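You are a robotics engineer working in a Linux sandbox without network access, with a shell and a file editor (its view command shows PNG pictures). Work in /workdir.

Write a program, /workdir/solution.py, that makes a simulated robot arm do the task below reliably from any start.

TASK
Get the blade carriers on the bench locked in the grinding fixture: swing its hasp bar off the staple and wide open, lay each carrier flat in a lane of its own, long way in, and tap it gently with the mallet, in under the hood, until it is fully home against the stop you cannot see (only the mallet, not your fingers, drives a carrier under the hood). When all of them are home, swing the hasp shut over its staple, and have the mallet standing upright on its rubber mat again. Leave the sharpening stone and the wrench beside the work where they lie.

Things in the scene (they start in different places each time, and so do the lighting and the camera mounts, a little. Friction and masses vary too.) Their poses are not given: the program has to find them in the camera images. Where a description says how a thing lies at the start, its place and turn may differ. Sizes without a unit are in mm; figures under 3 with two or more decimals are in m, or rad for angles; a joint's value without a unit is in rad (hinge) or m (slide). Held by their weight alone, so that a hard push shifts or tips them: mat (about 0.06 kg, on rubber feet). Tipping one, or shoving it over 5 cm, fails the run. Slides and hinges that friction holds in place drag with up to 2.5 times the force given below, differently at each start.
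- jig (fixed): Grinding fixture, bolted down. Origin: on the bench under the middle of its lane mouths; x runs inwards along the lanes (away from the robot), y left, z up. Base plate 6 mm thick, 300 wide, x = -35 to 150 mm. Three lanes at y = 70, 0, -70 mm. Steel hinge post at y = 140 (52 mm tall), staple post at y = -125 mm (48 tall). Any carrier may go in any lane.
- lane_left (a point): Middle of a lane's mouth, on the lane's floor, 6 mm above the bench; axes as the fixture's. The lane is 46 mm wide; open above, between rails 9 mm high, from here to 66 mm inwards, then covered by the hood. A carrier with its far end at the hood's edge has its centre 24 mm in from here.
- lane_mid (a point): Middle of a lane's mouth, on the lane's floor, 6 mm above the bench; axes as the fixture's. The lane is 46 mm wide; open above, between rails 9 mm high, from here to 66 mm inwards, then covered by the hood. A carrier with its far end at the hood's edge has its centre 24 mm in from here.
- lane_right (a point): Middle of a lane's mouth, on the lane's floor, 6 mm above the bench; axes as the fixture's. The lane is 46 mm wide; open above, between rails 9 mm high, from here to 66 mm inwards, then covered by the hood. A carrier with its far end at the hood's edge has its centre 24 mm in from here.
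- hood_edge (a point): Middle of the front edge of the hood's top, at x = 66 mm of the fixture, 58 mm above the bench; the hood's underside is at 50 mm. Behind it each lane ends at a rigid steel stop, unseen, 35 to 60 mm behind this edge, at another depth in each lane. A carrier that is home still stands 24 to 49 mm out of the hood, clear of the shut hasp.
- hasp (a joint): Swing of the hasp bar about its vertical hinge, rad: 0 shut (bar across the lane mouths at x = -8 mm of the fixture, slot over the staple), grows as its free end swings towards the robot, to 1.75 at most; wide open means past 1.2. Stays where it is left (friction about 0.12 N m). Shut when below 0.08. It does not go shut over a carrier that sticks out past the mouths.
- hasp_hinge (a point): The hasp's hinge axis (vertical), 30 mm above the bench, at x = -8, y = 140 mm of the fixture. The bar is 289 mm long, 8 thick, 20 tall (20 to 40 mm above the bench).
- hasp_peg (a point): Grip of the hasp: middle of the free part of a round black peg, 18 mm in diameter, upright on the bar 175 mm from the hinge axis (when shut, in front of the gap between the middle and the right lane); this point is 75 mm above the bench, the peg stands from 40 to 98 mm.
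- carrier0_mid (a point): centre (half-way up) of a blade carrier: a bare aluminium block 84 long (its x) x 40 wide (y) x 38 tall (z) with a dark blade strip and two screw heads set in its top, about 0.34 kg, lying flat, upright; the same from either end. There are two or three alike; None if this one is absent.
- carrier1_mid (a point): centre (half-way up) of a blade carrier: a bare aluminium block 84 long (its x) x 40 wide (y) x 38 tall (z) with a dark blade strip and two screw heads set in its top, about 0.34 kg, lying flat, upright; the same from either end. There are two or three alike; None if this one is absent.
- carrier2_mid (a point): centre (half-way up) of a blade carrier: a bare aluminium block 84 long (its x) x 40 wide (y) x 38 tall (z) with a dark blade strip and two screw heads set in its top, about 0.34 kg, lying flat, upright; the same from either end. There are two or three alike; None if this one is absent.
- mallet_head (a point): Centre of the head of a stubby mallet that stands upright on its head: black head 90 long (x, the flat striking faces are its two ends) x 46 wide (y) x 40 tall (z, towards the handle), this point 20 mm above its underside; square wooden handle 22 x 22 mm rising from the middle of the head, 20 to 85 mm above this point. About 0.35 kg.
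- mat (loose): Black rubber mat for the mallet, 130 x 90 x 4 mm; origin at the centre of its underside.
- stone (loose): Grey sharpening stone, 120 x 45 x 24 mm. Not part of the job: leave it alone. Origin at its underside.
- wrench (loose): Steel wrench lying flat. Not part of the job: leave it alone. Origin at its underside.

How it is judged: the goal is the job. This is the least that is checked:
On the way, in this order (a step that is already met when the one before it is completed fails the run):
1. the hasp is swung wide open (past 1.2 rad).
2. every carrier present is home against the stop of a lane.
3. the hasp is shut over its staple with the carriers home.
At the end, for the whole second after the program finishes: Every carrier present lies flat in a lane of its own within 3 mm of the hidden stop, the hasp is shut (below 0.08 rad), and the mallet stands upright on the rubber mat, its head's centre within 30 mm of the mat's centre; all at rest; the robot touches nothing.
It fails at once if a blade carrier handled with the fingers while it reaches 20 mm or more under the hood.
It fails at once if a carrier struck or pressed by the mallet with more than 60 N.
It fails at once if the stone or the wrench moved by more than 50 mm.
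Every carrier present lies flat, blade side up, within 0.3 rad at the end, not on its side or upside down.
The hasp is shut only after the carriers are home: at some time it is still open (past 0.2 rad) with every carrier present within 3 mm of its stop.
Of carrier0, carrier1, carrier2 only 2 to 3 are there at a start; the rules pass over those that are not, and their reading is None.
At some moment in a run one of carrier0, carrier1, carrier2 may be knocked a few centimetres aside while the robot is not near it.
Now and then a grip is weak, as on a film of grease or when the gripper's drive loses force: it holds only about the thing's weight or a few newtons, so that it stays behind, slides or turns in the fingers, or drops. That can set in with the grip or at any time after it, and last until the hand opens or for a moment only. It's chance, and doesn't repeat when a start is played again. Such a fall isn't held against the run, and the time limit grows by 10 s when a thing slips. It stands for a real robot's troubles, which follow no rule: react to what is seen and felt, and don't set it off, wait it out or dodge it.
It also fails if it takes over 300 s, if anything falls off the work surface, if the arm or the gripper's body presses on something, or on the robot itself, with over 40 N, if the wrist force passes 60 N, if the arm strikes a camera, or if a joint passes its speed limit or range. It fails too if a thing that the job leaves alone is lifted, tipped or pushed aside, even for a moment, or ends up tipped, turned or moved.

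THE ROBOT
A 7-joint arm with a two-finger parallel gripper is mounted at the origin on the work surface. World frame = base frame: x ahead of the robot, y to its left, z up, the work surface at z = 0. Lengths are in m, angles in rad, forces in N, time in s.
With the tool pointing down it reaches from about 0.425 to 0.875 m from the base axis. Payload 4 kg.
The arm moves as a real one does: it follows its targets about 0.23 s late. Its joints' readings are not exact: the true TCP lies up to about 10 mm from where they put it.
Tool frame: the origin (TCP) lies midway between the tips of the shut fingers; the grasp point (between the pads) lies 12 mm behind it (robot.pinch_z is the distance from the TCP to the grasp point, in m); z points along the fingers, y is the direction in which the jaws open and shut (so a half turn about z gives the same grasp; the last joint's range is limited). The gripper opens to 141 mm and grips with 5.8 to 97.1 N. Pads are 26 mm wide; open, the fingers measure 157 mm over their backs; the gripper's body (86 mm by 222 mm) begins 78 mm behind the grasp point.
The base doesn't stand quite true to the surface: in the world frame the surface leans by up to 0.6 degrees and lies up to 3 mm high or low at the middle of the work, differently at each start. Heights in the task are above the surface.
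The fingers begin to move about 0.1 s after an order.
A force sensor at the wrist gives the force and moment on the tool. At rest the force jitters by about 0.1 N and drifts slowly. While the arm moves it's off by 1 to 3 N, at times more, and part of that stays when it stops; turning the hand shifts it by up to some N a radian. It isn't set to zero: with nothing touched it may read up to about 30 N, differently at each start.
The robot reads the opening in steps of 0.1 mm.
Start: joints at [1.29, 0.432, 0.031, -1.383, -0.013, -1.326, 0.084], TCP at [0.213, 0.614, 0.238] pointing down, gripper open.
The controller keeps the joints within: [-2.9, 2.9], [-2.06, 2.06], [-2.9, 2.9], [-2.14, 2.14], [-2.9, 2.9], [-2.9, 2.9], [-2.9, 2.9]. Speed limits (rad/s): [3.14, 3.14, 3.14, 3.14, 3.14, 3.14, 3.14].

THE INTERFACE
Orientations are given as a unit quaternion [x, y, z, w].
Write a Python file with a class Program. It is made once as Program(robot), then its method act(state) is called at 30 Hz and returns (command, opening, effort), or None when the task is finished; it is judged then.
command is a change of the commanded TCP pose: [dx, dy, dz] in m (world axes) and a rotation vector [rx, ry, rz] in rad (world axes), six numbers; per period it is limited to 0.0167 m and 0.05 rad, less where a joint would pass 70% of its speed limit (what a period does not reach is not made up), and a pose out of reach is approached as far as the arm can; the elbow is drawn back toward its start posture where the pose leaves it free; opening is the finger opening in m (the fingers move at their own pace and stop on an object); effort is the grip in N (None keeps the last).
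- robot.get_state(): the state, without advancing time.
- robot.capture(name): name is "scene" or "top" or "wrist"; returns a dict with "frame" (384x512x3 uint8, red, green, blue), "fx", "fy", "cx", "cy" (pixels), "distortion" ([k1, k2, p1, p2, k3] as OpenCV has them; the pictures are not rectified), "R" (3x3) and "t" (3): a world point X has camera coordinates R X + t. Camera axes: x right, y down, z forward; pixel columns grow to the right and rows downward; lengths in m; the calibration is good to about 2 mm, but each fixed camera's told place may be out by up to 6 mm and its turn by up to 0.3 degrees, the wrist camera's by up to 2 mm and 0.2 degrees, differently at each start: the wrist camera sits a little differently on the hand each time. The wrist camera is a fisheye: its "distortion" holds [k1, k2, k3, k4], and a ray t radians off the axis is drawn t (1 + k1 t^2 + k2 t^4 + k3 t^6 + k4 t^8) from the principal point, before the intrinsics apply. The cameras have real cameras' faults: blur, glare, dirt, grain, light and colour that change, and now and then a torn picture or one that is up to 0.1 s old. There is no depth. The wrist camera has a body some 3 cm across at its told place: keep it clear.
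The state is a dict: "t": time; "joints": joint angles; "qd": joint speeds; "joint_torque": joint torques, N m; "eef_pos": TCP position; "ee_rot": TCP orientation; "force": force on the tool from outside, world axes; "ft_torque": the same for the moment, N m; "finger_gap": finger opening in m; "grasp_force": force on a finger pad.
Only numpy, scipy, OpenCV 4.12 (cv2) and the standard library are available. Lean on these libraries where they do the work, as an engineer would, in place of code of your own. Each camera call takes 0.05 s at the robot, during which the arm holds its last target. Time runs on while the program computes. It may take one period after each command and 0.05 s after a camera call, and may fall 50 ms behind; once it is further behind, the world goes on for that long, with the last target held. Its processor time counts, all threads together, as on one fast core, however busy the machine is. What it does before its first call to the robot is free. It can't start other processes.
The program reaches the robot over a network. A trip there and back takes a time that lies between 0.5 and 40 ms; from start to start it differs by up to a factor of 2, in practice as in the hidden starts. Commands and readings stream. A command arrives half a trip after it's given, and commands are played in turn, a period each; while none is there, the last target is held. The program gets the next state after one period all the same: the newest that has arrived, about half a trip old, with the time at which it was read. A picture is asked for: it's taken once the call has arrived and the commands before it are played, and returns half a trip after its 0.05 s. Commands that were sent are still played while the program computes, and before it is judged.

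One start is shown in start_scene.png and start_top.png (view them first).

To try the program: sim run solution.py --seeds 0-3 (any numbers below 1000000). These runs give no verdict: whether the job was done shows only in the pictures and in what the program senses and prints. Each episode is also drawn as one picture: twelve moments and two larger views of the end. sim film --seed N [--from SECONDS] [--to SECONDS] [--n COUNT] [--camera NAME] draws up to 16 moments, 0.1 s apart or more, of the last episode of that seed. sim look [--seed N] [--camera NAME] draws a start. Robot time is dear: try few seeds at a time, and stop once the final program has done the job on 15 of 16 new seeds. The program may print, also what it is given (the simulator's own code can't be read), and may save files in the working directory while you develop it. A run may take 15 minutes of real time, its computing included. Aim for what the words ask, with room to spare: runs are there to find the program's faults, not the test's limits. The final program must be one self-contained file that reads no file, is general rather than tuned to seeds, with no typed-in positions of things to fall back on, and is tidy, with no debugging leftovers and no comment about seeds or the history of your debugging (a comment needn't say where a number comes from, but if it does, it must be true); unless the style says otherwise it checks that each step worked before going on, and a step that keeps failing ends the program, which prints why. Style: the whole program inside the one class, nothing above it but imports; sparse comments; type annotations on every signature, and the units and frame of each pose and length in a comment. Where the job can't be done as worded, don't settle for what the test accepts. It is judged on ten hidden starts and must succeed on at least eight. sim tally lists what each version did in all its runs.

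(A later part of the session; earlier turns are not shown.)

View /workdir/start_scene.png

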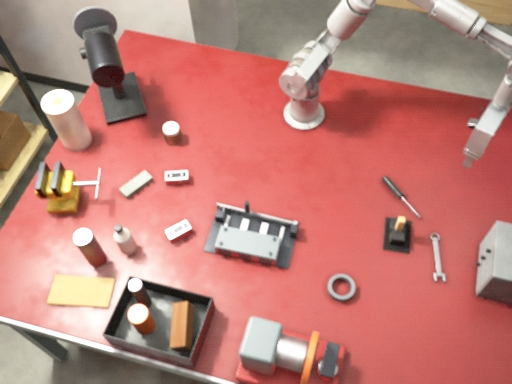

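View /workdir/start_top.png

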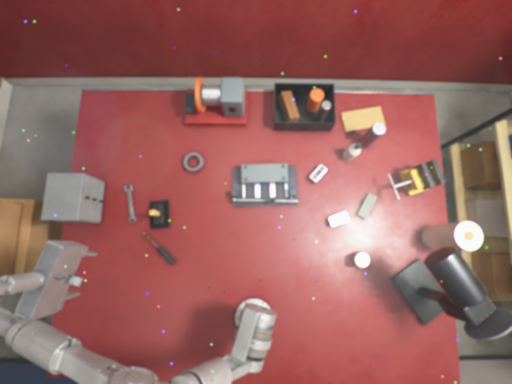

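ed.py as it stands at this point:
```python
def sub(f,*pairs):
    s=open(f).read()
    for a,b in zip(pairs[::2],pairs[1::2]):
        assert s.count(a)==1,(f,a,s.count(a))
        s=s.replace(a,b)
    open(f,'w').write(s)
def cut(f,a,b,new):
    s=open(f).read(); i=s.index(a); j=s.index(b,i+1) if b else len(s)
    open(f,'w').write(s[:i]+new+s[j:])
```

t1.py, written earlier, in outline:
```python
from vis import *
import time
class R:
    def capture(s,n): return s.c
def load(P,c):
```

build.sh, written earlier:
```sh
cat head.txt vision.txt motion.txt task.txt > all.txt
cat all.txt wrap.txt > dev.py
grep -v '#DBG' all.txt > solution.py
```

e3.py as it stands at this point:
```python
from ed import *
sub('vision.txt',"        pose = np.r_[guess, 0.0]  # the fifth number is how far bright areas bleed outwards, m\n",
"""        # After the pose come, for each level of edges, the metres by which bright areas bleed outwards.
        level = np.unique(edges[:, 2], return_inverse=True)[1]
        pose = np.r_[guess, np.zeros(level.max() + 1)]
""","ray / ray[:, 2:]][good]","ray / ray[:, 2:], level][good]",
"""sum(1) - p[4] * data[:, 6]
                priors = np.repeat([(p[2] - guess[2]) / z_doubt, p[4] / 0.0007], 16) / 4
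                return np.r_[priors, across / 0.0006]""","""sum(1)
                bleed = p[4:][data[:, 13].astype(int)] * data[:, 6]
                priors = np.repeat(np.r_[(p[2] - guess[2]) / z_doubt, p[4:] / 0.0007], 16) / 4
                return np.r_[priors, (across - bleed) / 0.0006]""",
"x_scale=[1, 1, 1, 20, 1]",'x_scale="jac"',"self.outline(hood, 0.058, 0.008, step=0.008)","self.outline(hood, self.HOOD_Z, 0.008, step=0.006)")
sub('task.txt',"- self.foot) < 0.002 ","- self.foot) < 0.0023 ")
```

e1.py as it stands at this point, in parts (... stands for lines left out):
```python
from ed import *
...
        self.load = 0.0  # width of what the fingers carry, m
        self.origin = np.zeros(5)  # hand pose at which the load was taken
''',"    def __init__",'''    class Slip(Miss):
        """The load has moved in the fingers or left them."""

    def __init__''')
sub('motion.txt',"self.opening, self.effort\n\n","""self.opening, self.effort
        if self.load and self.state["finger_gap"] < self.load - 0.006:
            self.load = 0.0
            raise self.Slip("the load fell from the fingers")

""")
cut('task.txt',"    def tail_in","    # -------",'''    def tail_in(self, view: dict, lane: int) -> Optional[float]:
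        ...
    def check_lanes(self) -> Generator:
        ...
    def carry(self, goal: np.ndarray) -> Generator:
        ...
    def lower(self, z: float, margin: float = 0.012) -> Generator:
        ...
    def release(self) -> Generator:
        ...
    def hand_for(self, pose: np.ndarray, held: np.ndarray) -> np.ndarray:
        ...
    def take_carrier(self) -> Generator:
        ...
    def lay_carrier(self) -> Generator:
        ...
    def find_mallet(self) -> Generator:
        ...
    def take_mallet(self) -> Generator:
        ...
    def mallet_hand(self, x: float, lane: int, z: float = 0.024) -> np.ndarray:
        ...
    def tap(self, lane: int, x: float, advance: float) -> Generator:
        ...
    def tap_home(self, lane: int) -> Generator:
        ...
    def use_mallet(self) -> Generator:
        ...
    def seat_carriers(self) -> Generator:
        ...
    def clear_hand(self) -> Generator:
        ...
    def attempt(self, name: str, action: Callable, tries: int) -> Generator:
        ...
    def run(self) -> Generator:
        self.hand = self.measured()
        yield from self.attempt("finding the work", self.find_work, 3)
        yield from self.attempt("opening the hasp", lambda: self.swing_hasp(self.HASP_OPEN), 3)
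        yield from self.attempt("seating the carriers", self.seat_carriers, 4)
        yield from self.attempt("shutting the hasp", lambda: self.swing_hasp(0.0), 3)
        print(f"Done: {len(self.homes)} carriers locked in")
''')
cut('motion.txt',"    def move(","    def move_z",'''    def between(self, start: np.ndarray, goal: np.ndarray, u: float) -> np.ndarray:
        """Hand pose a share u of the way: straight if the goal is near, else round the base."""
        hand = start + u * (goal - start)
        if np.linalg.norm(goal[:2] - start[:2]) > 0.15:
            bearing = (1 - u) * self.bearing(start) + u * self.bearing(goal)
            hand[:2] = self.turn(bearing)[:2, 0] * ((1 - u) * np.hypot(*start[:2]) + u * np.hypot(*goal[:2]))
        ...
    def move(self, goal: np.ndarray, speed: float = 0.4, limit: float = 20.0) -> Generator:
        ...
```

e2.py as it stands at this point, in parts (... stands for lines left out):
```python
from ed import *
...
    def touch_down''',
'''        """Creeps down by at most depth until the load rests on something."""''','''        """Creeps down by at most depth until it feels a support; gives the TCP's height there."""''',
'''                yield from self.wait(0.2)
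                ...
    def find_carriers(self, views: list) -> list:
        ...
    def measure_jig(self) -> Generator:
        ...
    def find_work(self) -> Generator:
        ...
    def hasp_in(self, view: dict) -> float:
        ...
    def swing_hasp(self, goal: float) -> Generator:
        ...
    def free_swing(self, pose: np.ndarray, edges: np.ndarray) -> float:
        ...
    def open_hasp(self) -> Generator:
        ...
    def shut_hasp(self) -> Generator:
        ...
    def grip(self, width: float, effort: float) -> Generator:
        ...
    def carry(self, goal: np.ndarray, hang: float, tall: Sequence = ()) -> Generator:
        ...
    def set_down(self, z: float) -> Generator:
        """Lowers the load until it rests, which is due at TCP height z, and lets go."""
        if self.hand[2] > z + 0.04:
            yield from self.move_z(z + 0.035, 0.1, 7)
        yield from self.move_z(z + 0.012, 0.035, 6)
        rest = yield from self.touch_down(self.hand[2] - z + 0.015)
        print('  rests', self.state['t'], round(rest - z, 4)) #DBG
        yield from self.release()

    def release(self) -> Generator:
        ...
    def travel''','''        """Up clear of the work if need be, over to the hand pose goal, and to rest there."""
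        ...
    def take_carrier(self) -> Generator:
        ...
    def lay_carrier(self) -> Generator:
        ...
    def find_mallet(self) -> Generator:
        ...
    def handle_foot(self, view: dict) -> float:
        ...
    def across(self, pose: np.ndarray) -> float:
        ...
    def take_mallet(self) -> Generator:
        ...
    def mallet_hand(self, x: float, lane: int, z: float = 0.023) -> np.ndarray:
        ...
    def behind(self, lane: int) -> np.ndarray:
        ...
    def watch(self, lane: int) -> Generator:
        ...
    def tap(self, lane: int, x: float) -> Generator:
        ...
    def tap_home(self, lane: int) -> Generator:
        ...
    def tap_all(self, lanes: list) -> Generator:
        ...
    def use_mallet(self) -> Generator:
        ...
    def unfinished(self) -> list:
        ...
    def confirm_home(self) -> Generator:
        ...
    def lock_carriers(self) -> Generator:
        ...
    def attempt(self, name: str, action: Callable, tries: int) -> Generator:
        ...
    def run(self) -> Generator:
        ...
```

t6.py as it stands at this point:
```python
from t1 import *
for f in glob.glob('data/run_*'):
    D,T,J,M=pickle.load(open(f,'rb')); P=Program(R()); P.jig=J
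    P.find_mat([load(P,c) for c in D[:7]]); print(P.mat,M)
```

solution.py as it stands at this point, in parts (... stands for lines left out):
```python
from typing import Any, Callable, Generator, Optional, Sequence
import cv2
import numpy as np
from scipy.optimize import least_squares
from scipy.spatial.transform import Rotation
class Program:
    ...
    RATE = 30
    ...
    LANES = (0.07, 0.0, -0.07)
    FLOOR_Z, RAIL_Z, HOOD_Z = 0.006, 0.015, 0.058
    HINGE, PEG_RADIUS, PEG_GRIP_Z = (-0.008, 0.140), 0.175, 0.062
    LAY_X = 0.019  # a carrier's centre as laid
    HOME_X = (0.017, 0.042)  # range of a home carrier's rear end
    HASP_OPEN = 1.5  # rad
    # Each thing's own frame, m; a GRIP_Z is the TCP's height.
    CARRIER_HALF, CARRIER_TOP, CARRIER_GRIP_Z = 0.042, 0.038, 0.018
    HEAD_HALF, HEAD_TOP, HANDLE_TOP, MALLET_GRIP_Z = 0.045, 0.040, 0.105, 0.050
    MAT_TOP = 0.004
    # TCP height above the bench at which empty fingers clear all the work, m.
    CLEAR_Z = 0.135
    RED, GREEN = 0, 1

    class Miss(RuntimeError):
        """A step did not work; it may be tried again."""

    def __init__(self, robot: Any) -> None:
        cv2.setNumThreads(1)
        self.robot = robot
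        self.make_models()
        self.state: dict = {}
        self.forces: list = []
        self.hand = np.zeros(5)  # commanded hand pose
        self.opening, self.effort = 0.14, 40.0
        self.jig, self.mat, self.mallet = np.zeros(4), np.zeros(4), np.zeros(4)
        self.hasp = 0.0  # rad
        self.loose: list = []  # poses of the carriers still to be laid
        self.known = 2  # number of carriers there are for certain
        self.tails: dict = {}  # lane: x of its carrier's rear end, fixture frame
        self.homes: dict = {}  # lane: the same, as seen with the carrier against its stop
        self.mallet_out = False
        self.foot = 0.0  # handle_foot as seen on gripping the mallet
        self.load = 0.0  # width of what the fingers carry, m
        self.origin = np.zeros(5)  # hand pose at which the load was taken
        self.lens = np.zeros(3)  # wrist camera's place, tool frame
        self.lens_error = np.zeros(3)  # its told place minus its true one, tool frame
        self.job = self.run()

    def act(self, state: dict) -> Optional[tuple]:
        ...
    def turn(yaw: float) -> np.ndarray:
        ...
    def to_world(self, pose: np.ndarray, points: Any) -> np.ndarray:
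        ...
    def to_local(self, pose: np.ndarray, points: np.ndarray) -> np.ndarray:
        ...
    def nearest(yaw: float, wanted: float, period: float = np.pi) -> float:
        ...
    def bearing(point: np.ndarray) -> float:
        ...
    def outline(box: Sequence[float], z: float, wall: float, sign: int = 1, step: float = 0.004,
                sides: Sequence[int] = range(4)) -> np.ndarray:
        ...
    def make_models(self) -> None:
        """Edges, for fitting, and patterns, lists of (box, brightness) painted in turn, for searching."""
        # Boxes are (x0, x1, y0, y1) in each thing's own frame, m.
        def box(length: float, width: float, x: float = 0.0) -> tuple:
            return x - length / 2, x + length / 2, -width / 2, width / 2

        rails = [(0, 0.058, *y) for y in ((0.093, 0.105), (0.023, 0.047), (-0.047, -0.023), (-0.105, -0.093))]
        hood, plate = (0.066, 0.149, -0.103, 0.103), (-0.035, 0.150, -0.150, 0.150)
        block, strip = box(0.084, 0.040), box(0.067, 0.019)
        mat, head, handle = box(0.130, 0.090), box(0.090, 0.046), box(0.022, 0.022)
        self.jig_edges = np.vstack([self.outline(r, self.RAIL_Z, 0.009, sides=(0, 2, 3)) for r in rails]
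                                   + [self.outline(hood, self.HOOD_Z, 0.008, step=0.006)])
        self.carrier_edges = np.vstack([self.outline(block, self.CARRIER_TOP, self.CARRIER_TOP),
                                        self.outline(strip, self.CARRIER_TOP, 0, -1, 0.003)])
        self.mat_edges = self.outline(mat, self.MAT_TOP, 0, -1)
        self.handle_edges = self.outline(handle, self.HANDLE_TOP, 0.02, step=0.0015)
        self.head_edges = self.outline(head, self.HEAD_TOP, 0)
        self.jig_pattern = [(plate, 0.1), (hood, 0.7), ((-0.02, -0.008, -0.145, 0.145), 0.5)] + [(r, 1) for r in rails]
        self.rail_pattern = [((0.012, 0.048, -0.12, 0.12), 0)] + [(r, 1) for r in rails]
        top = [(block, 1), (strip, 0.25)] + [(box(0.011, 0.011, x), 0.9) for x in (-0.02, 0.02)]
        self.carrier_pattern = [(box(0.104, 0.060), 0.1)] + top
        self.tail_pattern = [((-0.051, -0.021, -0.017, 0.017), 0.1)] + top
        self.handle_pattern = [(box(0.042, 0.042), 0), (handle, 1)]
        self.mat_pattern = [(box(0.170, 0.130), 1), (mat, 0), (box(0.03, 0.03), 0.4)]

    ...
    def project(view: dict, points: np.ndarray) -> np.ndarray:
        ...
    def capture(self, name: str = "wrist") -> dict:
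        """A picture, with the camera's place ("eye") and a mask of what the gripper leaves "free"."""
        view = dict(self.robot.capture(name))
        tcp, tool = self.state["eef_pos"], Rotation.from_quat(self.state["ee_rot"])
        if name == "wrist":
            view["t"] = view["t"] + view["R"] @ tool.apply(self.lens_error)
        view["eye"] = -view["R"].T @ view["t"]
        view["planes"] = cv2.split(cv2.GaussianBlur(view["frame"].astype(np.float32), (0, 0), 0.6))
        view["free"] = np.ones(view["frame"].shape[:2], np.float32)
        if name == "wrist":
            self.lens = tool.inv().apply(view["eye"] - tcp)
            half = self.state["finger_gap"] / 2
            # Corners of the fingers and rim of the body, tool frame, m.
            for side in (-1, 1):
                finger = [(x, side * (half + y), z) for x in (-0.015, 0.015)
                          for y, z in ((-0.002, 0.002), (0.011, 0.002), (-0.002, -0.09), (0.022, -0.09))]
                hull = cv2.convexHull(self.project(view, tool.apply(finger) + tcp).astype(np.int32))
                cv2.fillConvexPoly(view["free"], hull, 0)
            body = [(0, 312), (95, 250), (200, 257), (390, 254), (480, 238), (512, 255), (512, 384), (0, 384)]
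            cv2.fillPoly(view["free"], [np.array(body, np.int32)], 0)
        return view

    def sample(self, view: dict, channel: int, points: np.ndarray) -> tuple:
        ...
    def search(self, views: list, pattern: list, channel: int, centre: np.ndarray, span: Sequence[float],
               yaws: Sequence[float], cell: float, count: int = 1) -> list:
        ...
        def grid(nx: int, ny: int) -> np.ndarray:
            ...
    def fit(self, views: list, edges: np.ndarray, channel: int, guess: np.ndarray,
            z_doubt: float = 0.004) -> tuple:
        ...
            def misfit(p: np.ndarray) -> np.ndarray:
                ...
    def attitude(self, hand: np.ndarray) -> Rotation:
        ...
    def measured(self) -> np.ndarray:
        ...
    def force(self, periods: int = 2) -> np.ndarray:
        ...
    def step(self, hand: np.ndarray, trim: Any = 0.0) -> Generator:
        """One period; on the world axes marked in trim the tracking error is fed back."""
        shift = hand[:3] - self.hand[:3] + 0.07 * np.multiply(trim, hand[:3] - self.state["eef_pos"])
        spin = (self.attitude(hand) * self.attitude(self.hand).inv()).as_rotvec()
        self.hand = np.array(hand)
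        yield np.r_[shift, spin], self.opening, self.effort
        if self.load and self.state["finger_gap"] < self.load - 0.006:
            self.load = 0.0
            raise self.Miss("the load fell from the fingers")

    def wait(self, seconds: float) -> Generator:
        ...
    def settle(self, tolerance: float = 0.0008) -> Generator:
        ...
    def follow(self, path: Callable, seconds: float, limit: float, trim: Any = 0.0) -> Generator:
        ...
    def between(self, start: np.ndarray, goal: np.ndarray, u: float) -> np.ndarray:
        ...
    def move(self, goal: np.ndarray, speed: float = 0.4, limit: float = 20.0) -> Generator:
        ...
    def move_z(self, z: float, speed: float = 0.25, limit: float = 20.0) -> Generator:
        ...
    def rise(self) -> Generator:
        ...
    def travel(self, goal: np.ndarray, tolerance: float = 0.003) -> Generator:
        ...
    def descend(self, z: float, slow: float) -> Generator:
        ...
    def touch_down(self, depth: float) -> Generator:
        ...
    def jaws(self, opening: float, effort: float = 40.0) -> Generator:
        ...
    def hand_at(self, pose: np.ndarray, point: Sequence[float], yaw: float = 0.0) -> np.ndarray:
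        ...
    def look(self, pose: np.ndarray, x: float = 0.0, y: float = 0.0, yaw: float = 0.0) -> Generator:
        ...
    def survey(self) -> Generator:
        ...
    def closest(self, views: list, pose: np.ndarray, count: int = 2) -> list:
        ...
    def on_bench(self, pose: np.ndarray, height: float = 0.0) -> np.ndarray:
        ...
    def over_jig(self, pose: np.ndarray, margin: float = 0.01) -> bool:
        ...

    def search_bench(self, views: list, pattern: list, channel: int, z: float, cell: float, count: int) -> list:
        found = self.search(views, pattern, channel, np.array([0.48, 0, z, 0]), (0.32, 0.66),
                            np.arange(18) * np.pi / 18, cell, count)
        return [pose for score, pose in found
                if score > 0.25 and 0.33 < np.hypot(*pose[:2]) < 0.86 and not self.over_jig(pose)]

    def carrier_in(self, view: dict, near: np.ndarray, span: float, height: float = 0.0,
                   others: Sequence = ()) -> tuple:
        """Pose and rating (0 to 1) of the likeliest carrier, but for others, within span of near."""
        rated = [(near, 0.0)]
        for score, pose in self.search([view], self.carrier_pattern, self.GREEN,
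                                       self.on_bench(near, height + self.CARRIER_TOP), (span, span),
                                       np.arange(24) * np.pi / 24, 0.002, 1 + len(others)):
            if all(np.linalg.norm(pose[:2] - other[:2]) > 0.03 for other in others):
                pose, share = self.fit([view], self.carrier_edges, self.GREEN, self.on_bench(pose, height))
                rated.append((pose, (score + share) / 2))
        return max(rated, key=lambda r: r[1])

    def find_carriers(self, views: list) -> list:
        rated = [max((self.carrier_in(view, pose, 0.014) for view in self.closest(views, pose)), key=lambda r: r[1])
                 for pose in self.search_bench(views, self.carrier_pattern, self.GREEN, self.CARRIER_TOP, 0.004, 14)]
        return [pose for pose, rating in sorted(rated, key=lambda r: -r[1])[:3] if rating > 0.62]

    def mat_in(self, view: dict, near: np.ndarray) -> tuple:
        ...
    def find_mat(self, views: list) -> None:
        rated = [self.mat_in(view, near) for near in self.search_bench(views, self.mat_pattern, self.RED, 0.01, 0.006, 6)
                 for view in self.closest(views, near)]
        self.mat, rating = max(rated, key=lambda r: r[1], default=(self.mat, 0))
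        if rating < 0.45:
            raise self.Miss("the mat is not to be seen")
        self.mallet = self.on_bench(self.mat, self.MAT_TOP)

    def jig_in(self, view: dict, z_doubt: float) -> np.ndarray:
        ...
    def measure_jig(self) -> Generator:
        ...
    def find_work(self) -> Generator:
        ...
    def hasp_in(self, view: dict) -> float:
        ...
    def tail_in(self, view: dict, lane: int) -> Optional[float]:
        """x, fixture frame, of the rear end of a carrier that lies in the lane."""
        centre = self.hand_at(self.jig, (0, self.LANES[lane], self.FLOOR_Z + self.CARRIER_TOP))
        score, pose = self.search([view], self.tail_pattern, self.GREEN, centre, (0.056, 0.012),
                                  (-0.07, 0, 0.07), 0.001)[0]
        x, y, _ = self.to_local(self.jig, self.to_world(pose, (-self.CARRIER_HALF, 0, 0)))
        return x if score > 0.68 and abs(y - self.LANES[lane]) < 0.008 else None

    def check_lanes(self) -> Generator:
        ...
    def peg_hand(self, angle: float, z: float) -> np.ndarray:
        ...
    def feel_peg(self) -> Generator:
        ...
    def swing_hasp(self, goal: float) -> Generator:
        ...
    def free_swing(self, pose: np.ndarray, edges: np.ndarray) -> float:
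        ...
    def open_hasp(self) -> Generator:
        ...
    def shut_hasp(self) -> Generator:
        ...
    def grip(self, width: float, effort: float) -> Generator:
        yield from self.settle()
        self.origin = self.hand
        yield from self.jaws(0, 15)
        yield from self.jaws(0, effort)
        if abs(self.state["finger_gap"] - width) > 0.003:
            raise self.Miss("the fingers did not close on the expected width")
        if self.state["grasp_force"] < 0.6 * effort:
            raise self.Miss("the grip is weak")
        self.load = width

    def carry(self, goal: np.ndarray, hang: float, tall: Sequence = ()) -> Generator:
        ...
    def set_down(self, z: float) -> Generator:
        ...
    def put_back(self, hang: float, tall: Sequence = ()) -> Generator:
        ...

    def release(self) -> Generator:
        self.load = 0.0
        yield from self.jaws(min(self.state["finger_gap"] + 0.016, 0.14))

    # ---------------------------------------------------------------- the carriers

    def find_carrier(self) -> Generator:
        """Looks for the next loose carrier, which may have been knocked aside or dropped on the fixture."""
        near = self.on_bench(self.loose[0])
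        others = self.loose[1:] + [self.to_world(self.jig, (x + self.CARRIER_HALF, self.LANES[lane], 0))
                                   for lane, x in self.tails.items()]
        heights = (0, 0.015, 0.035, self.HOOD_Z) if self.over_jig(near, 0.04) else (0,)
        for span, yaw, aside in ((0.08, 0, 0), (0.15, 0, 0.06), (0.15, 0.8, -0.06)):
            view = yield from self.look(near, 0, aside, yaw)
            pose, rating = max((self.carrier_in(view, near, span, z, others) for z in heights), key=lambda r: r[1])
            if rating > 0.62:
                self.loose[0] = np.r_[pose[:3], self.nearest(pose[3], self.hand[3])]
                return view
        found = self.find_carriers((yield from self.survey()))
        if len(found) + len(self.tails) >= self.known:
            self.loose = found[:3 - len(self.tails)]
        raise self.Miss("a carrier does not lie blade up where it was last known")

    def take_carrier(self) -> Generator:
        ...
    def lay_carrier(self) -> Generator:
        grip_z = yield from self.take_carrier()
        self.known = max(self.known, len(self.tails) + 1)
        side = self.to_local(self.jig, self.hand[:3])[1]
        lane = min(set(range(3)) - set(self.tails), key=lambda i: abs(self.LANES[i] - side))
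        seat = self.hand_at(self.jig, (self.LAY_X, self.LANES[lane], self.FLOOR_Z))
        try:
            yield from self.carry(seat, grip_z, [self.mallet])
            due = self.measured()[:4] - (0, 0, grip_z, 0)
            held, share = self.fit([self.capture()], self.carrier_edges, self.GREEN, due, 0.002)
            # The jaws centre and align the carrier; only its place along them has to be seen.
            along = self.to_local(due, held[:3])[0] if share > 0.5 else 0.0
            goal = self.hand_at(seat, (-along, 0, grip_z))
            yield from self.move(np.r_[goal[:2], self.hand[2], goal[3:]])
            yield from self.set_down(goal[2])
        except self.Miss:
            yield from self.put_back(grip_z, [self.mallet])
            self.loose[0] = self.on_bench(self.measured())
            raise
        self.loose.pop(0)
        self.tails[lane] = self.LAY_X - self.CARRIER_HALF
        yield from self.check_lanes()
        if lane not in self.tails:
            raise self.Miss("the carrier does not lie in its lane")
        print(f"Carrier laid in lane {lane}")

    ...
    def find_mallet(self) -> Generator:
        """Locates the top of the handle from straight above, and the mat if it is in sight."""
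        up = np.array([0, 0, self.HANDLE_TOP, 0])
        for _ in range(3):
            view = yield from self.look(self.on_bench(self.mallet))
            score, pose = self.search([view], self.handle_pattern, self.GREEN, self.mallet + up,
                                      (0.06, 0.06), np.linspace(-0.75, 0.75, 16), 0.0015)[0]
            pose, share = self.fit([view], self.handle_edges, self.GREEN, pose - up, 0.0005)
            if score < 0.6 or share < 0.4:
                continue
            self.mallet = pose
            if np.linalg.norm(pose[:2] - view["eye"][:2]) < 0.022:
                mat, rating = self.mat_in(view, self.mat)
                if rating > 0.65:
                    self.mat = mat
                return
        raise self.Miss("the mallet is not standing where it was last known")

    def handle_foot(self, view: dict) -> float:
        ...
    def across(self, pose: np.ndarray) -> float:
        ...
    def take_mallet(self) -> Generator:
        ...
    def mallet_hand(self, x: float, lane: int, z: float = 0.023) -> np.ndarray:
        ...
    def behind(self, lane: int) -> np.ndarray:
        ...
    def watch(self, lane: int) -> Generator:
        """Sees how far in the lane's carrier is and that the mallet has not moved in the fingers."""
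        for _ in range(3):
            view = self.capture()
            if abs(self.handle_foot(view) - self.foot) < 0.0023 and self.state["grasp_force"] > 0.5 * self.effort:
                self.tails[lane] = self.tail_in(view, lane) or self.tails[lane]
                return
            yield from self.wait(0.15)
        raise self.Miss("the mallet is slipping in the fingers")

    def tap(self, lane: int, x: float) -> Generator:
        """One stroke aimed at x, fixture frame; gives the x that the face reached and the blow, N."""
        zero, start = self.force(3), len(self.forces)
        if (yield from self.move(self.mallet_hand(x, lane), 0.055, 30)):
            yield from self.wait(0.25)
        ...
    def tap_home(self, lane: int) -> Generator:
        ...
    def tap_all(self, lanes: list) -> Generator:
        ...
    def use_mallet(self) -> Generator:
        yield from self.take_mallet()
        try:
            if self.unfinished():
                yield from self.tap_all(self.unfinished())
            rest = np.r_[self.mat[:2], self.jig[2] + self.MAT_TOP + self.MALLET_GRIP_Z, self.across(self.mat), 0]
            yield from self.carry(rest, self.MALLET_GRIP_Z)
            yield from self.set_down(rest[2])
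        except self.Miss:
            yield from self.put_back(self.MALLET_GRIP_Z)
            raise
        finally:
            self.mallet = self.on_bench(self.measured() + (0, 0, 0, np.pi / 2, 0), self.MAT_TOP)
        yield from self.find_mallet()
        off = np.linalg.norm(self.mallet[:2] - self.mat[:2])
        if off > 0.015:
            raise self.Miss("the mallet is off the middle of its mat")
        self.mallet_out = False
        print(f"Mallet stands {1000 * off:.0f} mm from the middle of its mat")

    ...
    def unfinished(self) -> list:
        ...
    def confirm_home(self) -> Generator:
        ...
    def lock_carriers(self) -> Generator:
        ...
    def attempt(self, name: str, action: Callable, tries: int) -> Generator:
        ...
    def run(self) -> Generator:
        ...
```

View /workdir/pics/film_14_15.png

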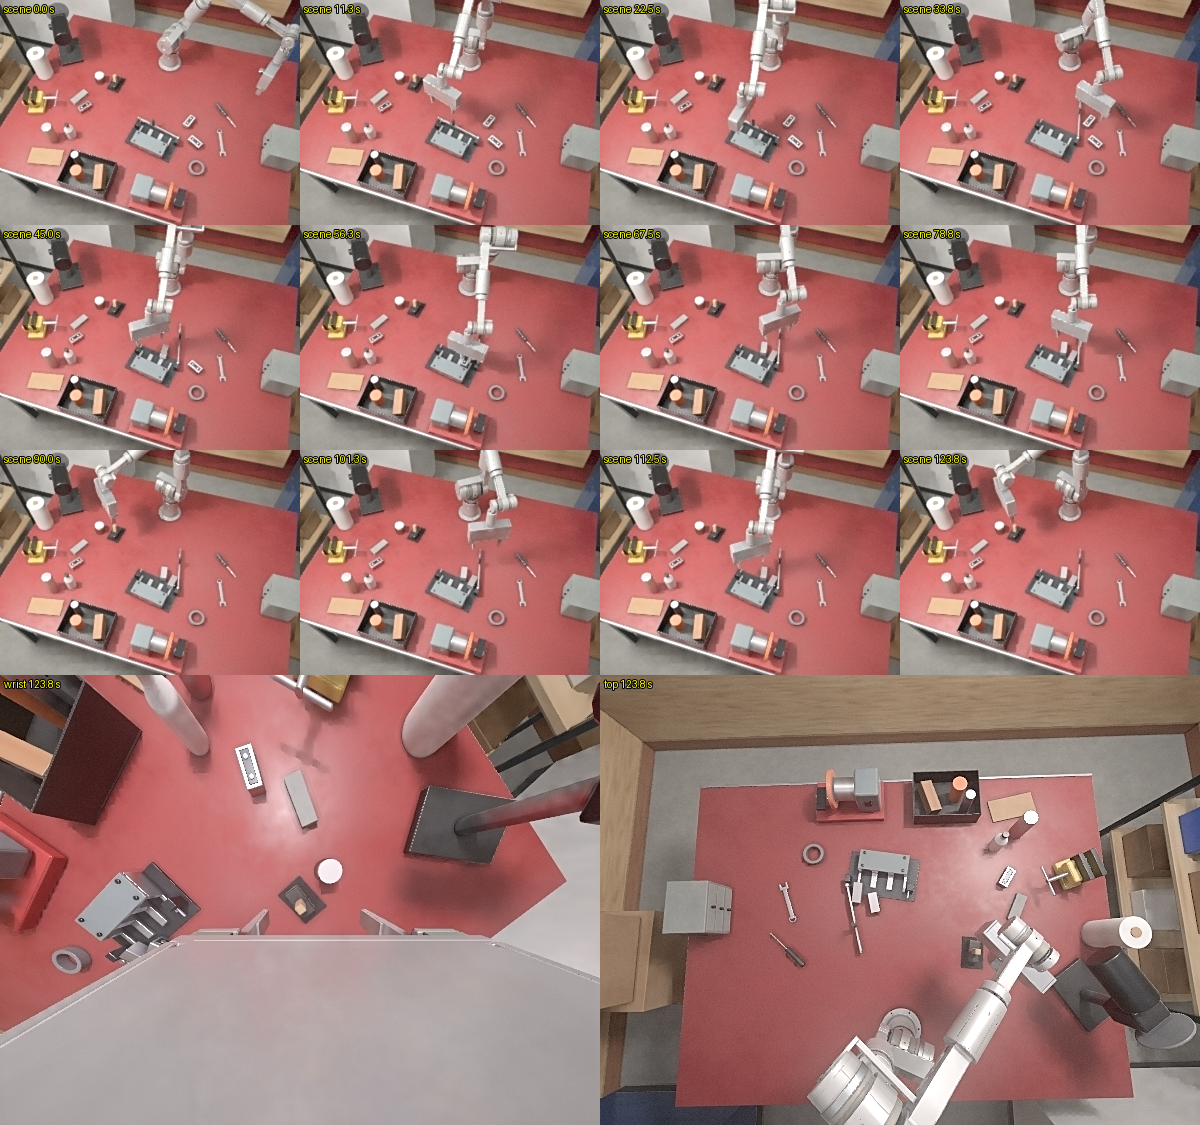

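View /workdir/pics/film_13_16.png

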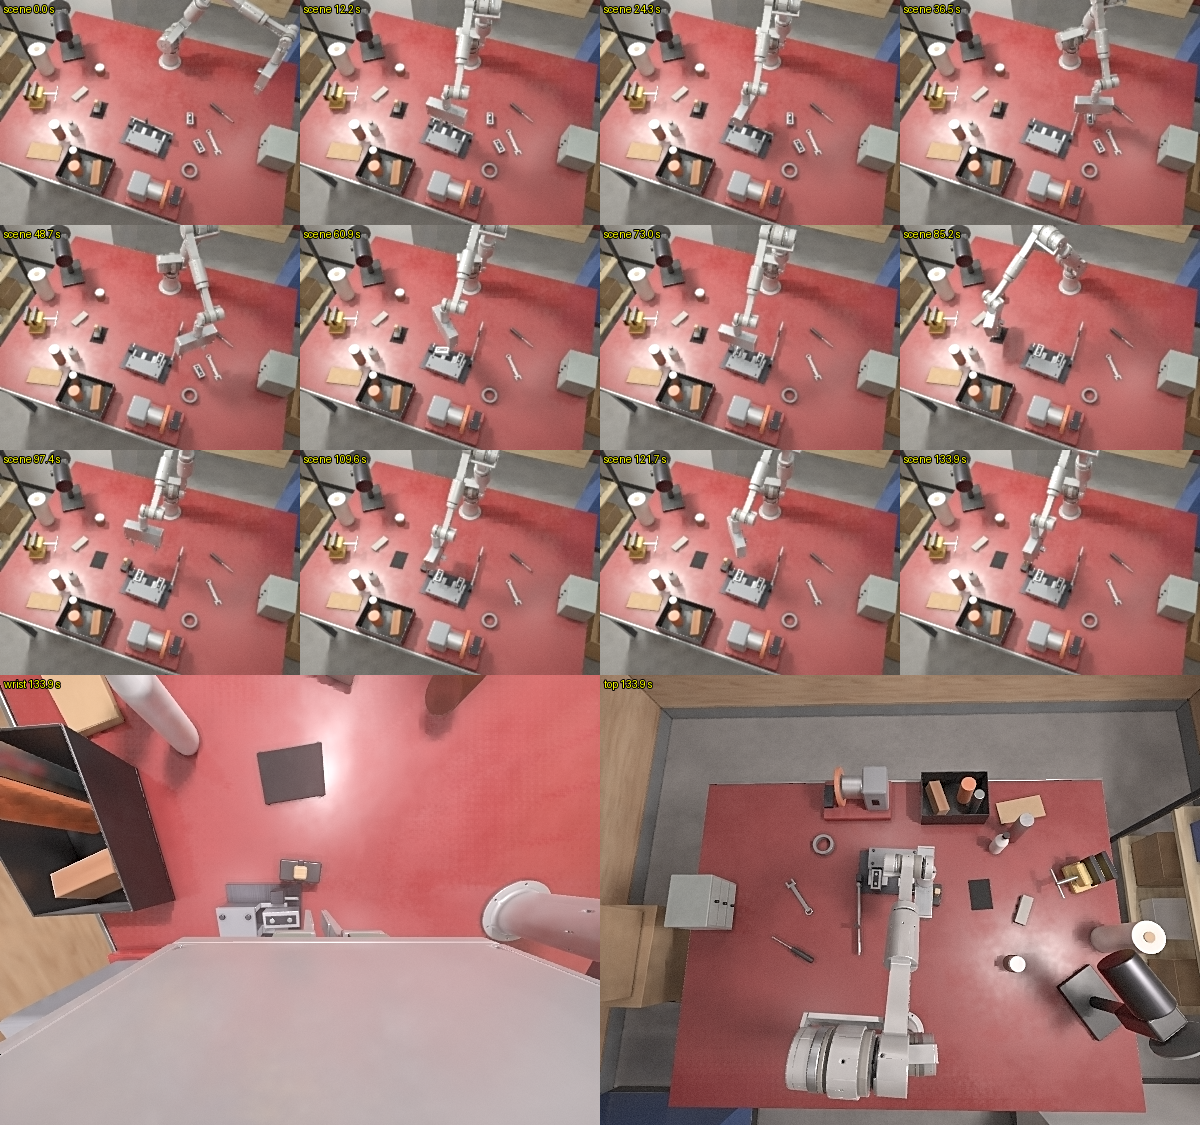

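```bash
cd /workdir; cat > e6.py <<'E'
from ed import *
sub('head.txt',"RED, GREEN = 0, 1","RED, GREEN, WOOD = 0, 1, 2  # planes of a picture","        self.origin =","        self.last_felt = np.zeros(5)  # hand pose at which the pads last pressed on the load\n        self.origin =")
sub('vision.txt','''        view["planes"] = cv2.split(cv2.GaussianBlur(view["frame"].astype(np.float32), (0, 0), 0.6))
''','''        red, green, blue = cv2.split(cv2.GaussianBlur(view["frame"].astype(np.float32), (0, 0), 0.6))
        view["planes"] = (red, green, green - blue)
''',"        self.tail_pattern","""        self.bare_pattern = self.carrier_pattern[:2]
        self.stone_pattern = [(box(0.140, 0.065), 0.1), (box(0.120, 0.045), 1)]
        self.tail_pattern""",'''        self.carrier_edges = np.vstack([self.outline(block, self.CARRIER_TOP, self.CARRIER_TOP),
                                        self.outline(strip, self.CARRIER_TOP, 0, -1, 0.003)])
''','''        self.bare_edges = self.outline(block, self.CARRIER_TOP, self.CARRIER_TOP)
        self.carrier_edges = np.vstack([self.bare_edges, self.outline(strip, self.CARRIER_TOP, 0, -1, 0.003)])
''')
sub('motion.txt',"        if self.load and self.state[\"finger_gap\"]","""        if self.load and self.state["grasp_force"] > 1:
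            self.last_felt = self.measured()
        if self.load and self.state["finger_gap"]""")
sub('task.txt',"self.origin = self.hand\n","self.origin = self.last_felt = self.hand\n","self.on_bench(self.measured())","self.on_bench(self.last_felt)","self.on_bench(self.measured() +","self.on_bench(self.last_felt +",
"""        print('  rests', self.state['t'], round(rest - z, 4)) #DBG
""","""        print('  rests', self.state['t'], round(rest - z, 4)) #DBG
        if rest > z + 0.028:
            raise self.Miss("something lies where the load is to go")
""")
cut('task.txt',"    def carrier_in","    def find_carriers",'''    def carrier_in(self, view: dict, near: np.ndarray, span: float, others: Sequence = (),
                   bare: bool = False) -> tuple:
        """Pose and rating (0 to 1) of the likeliest carrier, but for others, within span of near.

        With bare, one that shows a plain face and not its blade.
        """
        pattern, edges = (self.bare_pattern, self.bare_edges) if bare else (self.carrier_pattern, self.carrier_edges)
        rated = [(near, 0.0)]
        for height in (0, 0.018, 0.038, self.HOOD_Z) if self.over_jig(near, span / 2) else (0,):
            for score, pose in self.search([view], pattern, self.GREEN, self.on_bench(near, height + self.CARRIER_TOP),
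                                           (span, span), np.arange(24) * np.pi / 24, 0.002, 2 + len(others)):
                taken = any(np.linalg.norm(pose[:2] - other[:2]) < 0.03 for other in others)
                if score > 0.4 and not taken and (height == 0 or self.over_jig(pose, 0.03)):
                    pose, share = self.fit([view], edges, self.GREEN, self.on_bench(pose, height))
                    rated.append((pose, (score + share) / 2))
        return max(rated, key=lambda r: r[1])

    def is_stone(self, view: dict, pose: np.ndarray) -> bool:
        stone, block = (self.search([view], pattern, self.GREEN, pose + (0, 0, top, 0), (0.03, 0.01),
                                    (-0.06, 0, 0.06), 0.002)[0][0]
                        for pattern, top in ((self.stone_pattern, 0.024), (self.bare_pattern, self.CARRIER_TOP)))
        return stone > block

''')
cut('task.txt',"    def find_carrier(","        found = self.find_carriers",'''    def roll_over(self, pose: np.ndarray) -> Generator:
        """Takes a tipped carrier by its ends and, before the fixture, tilts it on to its next face."""
        darkness = []
        for side in (1, -1):
            view = yield from self.look(pose, 0, 0.11 * side)
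            face = self.to_world(pose, [[(x, 0.019 * side, 0.02) for x in (-0.038, -0.006, 0.006, 0.038)]])
            values = self.sample(view, self.GREEN, face)[0][0]
            darkness.append(values @ (1, -1, -1, 1) / (values.sum() + 1))
        # The face away from the camera comes up.
        yaw = pose[3] + (-np.pi / 2 if darkness[0] > darkness[1] else np.pi / 2)
        yaw = self.nearest(yaw, self.bearing(pose), 2 * np.pi)
        print('  roll', pose, darkness, yaw) #DBG
        if abs(yaw - self.bearing(pose)) > 2.6:
            yaw = self.nearest(yaw, self.bearing(pose))
        self.opening = 0.098
        yield from self.travel(np.r_[pose[:2], self.hand[2], yaw, 0])
        yield from self.descend(pose[2] + self.CARRIER_GRIP_Z, 0.04)
        yield from self.grip(2 * self.CARRIER_HALF, 60)
        spot = self.hand_at(self.jig, (-0.1, 0.03, 0.048), -np.pi / 2)
        try:
            yield from self.carry(spot, self.CARRIER_GRIP_Z, [self.mallet])
            yield from self.travel(self.hand + (0, 0, 0, 0, 1.0))
            yield from self.move_z(spot[2], 0.045, 7)
            yield from self.wait(0.3)
            yield from self.release()
            yield from self.rise()
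            yield from self.travel(np.r_[self.hand[:4], 0])
        finally:
            self.loose[0] = self.on_bench(self.last_felt + (0, 0, 0, np.pi / 2, 0))

    def find_carrier(self) -> Generator:
        """Looks for the next loose carrier, which may have been knocked aside, dropped or tipped."""
        others = self.loose[1:] + [self.to_world(self.jig, (x + self.CARRIER_HALF, self.LANES[lane], 0))
                                   for lane, x in self.tails.items()]
        for span, yaw, aside in ((0.09, 0, 0), (0.14, 0, 0.05), (0.14, 0.8, -0.05)):
            near = self.on_bench(self.loose[0])
            view = yield from self.look(near, 0, aside, yaw)
            pose, rating = self.carrier_in(view, near, span, others)
            print('  carrier', near, pose, rating) #DBG
            if rating > 0.65:
                self.loose[0] = pose
                return view
            pose, rating = self.carrier_in(view, near, span, others, bare=True)
            print('  bare', pose, rating) #DBG
            if rating > 0.6:
                view = yield from self.look(self.on_bench(pose))
                pose, rating = self.carrier_in(view, pose, 0.02, others, bare=True)
                print('  bare', pose, rating) #DBG
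                if rating > 0.65 and not self.is_stone(view, pose):
                    print("Rolling a tipped carrier over")
                    yield from self.roll_over(pose)
''')
cut('task.txt',"        for _ in range(3):\n            view = yield from self.look(self.on_bench(self.mallet))","                mat, rating",'''        for _ in range(3):
            view = yield from self.look(self.on_bench(self.mallet))
            # Glare can bleach the wood, but on the mat nothing else is bright.
            on_mat = np.linalg.norm(self.mallet[:2] - self.mat[:2]) < 0.03
            score, pose = max((self.search([view], self.handle_pattern, plane, self.mallet + up, (span, span),
                                           np.linspace(-0.75, 0.75, 16), 0.0015)[0]
                               for plane, span in [(self.WOOD, 0.1)] + [(self.GREEN, 0.025)] * int(on_mat)),
                              key=lambda r: r[0])
            if score < 0.55:
                continue
            self.mallet, share = self.fit([view], self.handle_edges, self.RED, pose - up, 0.0005)
            print('  handle', score, self.mallet, share) #DBG
            if share > 0.5 and np.linalg.norm(self.mallet[:2] - view["eye"][:2]) < 0.022:
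''')
E
python3 e6.py; sh build.sh
cat > t7.py <<'E'
from t1 import *
up=np.array([0,0,.105,0])
for f in glob.glob('data/run_*'):
    D,T,J,M=pickle.load(open(f,'rb')); P=Program(R()); P.jig=J; print(f)
    V=[load(P,c) for c in D]
    for v in V[8:]:
        if v['st']['finger_gap']>.1 and (np.linalg.norm(v['eye'][:2]-M[:2])<.03 or ('8261' in f and 89<v['st']['t']<94)):
            for pl,sp in ((2,.1),(1,.025)):
                s,p=P.search([v],P.handle_pattern,pl,np.r_[v['eye'][:2],.109,M[3]],(sp,sp),np.linspace(-.75,.75,16),.0015)[0]
                print('   ',pl,round(s,2),*P.fit([v],P.handle_edges,0,p-up,.0005),end='')
            print()
        if '7572' in f and (40<v['st']['t']<47 or 62<v['st']['t']<67):
            p,r=P.carrier_in(v,np.array([.56,.16,0,0]),.09,[np.array([.586,.308])],True); print(v['st']['t'],p,r,P.is_stone(v,p), P.carrier_in(v,np.array([.56,.16,0,0]),.09,[np.array([.586,.308])])[1])
    P.find_carriers(V[:7])
    v=V[6]; p,r=P.carrier_in(v,np.array([.5,-.46,0,0]),.09,[],True); print('stone',p,r,P.is_stone(v,p))
E
python3 t7.py
```

```text
data/run_75721359.pkl
42.025 [ 0.5327  0.102  -0.0009 -0.0127] 0.8957802047652583 False 0.5308362834755032
43.2583 [ 0.5403  0.1067  0.0171 -0.058 ] 0.8177163581694327 False 0.5027257584292313
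45.225 [ 0.5313  0.1018 -0.0009  0.0437] 0.9008416523856502 False 0.47559968961609733
62.0333 [ 0.5137  0.0933 -0.0009  0.1377] 0.9169516851825099 False 0.540927464174012
63.2333 [ 0.5121  0.0925 -0.0019  0.1518] 0.945662803374804 False 0.5819855277185086
64.5083 [ 0.5125  0.0918 -0.0009  0.1263] 0.909850577513377 False 0.5038992040550586
66.175 [ 0.5111  0.0927 -0.0018  0.1626] 0.9307449173927307 False 0.575998917503177
66.175 [0.6387 0.1389 0.0371 0.0255] 0.5900673952794844 True 0.3282388470981313
66.175 [ 0.5647  0.1745  0.0171 -0.1919] 0.8078910391176901 False 0.4656283767135055
  carriers [0.93 0.88 0.78 0.38 0.43 0.   0.  ]
stone [ 0.5408 -0.4342 -0.0009 -0.5857] 0.8714179387015681 False
data/run_65826167.pkl
    2 0.94 [ 0.3386 -0.2469  0.004  -0.234 ] 1.0    1 0.93 [ 0.3386 -0.2469  0.004  -0.2354] 1.0
    2 0.94 [ 0.3393 -0.249   0.004  -0.0554] 1.0    1 0.93 [ 0.3393 -0.2489  0.004  -0.0617] 1.0
  carriers [0.92 0.85 0.86 0.   0.43 0.   0.35 0.   0.  ]
stone [ 0.5035 -0.4676  0.0033 -0.4384] 0.6900502810111413 False
data/run_120683840.pkl
    2 0.88 [0.5798 0.4106 0.004  0.4445] 1.0    1 0.93 [0.5798 0.4106 0.004  0.4445] 1.0
    2 0.9 [0.5769 0.4107 0.004  0.5749] 1.0    1 0.94 [0.5769 0.4107 0.004  0.5738] 1.0
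  carriers [0.84 0.86 0.87 0.43 0.53 0.   0.  ]
stone [ 0.4942 -0.4809 -0.0041  0.1181] 0.8578433990478516 False
data/run_63903305.pkl
    2 0.95 [ 0.4886  0.4276  0.004  -0.1725] 1.0    1 0.87 [ 0.4886  0.4276  0.004  -0.1703] 1.0
    2 0.95 [0.4879 0.424  0.004  0.0467] 1.0    1 0.86 [0.4879 0.424  0.004  0.0505] 1.0
  carriers [0.89 0.83 0.89 0.45 0.   0.   0.   0.42 0.   0.  ]
stone [ 0.4642 -0.3835  0.0019 -1.5462] 0.819948269099724 False
data/run_82617578.pkl
    2 0.94 [ 0.5412 -0.3394  0.004   0.1843] 1.0    1 0.92 [ 0.5412 -0.3394  0.004   0.1842] 1.0
    2 0.47 [ 0.5989 -0.0421  0.004  -0.0797] 0.0    1 0.48 [ 0.5993  0.0578  0.004  -0.0471] 0.7083333333333334
    2 0.45 [ 0.5994 -0.0424  0.004  -0.0797] 0.0    1 0.43 [ 0.5994  0.058   0.004  -0.0568] 0.7083333333333334
    2 0.39 [ 0.6121  0.0106  0.004  -0.0797] 0.0    1 0.44 [ 0.5504 -0.0374  0.004  -0.2862] 0.4444444444444444
    2 0.37 [ 0.6118  0.0096  0.004  -0.1797] 0.0    1 0.42 [ 0.5495 -0.0383  0.004  -0.3456] 0.3333333333333333
  carriers [0.85 0.47 0.81 0.46 0.   0.36 0.  ]
stone [ 0.4846 -0.5069  0.0032 -0.381 ] 0.899311751127243 True
data/run_85689639.pkl
    2 0.93 [ 0.6381 -0.3052  0.004  -0.0434] 1.0    1 0.93 [ 0.6381 -0.3052  0.004  -0.0462] 1.0
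    2 0.94 [ 0.628  -0.3064  0.004   0.044 ] 1.0    1 0.92 [ 0.628  -0.3064  0.004   0.0417] 1.0
    2 0.92 [ 0.6281 -0.3061  0.004   0.0567] 1.0    1 0.92 [ 0.6281 -0.3061  0.004   0.0583] 1.0
    2 0.94 [ 0.6265 -0.3062  0.004   0.0593] 1.0    1 0.92 [ 0.6265 -0.3062  0.004   0.0553] 1.0
    2 0.93 [ 0.6266 -0.3059  0.004   0.054 ] 1.0    1 0.92 [ 0.6265 -0.3059  0.004   0.0475] 1.0
    2 0.94 [ 0.6264 -0.3062  0.004   0.0657] 1.0    1 0.92 [ 0.6263 -0.3062  0.004   0.0605] 1.0
    2 0.94 [ 0.6245 -0.3058  0.004   0.0473] 1.0    1 0.92 [ 0.6245 -0.3058  0.004   0.0489] 1.0
  carriers [0.95 0.84 0.9  0.51 0.   0.55]
stone [ 0.5053 -0.4511  0.0023 -0.4149] 0.8932918080916772 True
data/run_109281862.pkl
    2 0.9 [ 0.5735  0.392   0.004  -0.0202] 1.0    1 0.75 [ 0.5735  0.392   0.004  -0.0253] 1.0
    2 0.88 [ 0.5672  0.3905  0.004  -0.1416] 1.0    1 0.67 [ 0.5672  0.3905  0.004  -0.151 ] 1.0
  carriers [0.87 0.84 0.41 0.   0.43 0.   0.   0.   0.  ]
stone [ 0.502  -0.462  -0.0013  0.    ] 0.39454934000968933 True
data/run_64913074.pkl
    2 0.94 [0.466  0.3369 0.004  0.223 ] 1.0    1 0.92 [0.4659 0.3368 0.004  0.2215] 1.0
  carriers [0.85 0.81 0.43 0.72 0.   0.   0.48 0.   0.  ]
stone [ 0.4109 -0.472  -0.005  -0.387 ] 0.6981753053203705 False
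data/run_84798704.pkl
    2 0.93 [ 0.5498 -0.3843  0.004   0.5436] 0.8958333333333334    1 0.89 [ 0.5498 -0.3843  0.004   0.5436] 0.8958333333333334
    2 0.91 [ 0.5493 -0.3826  0.004   0.5591] 1.0    1 0.87 [ 0.5494 -0.3826  0.004   0.5585] 1.0
    2 0.92 [ 0.5336 -0.3669  0.004   0.4595] 1.0    1 0.91 [ 0.5336 -0.3669  0.004   0.462 ] 1.0
  carriers [0.86 0.9  0.89 0.   0.   0.   0.   0.   0.  ]
stone [ 0.4514 -0.4735  0.0031 -1.5972] 0.8513396978378296 False
```

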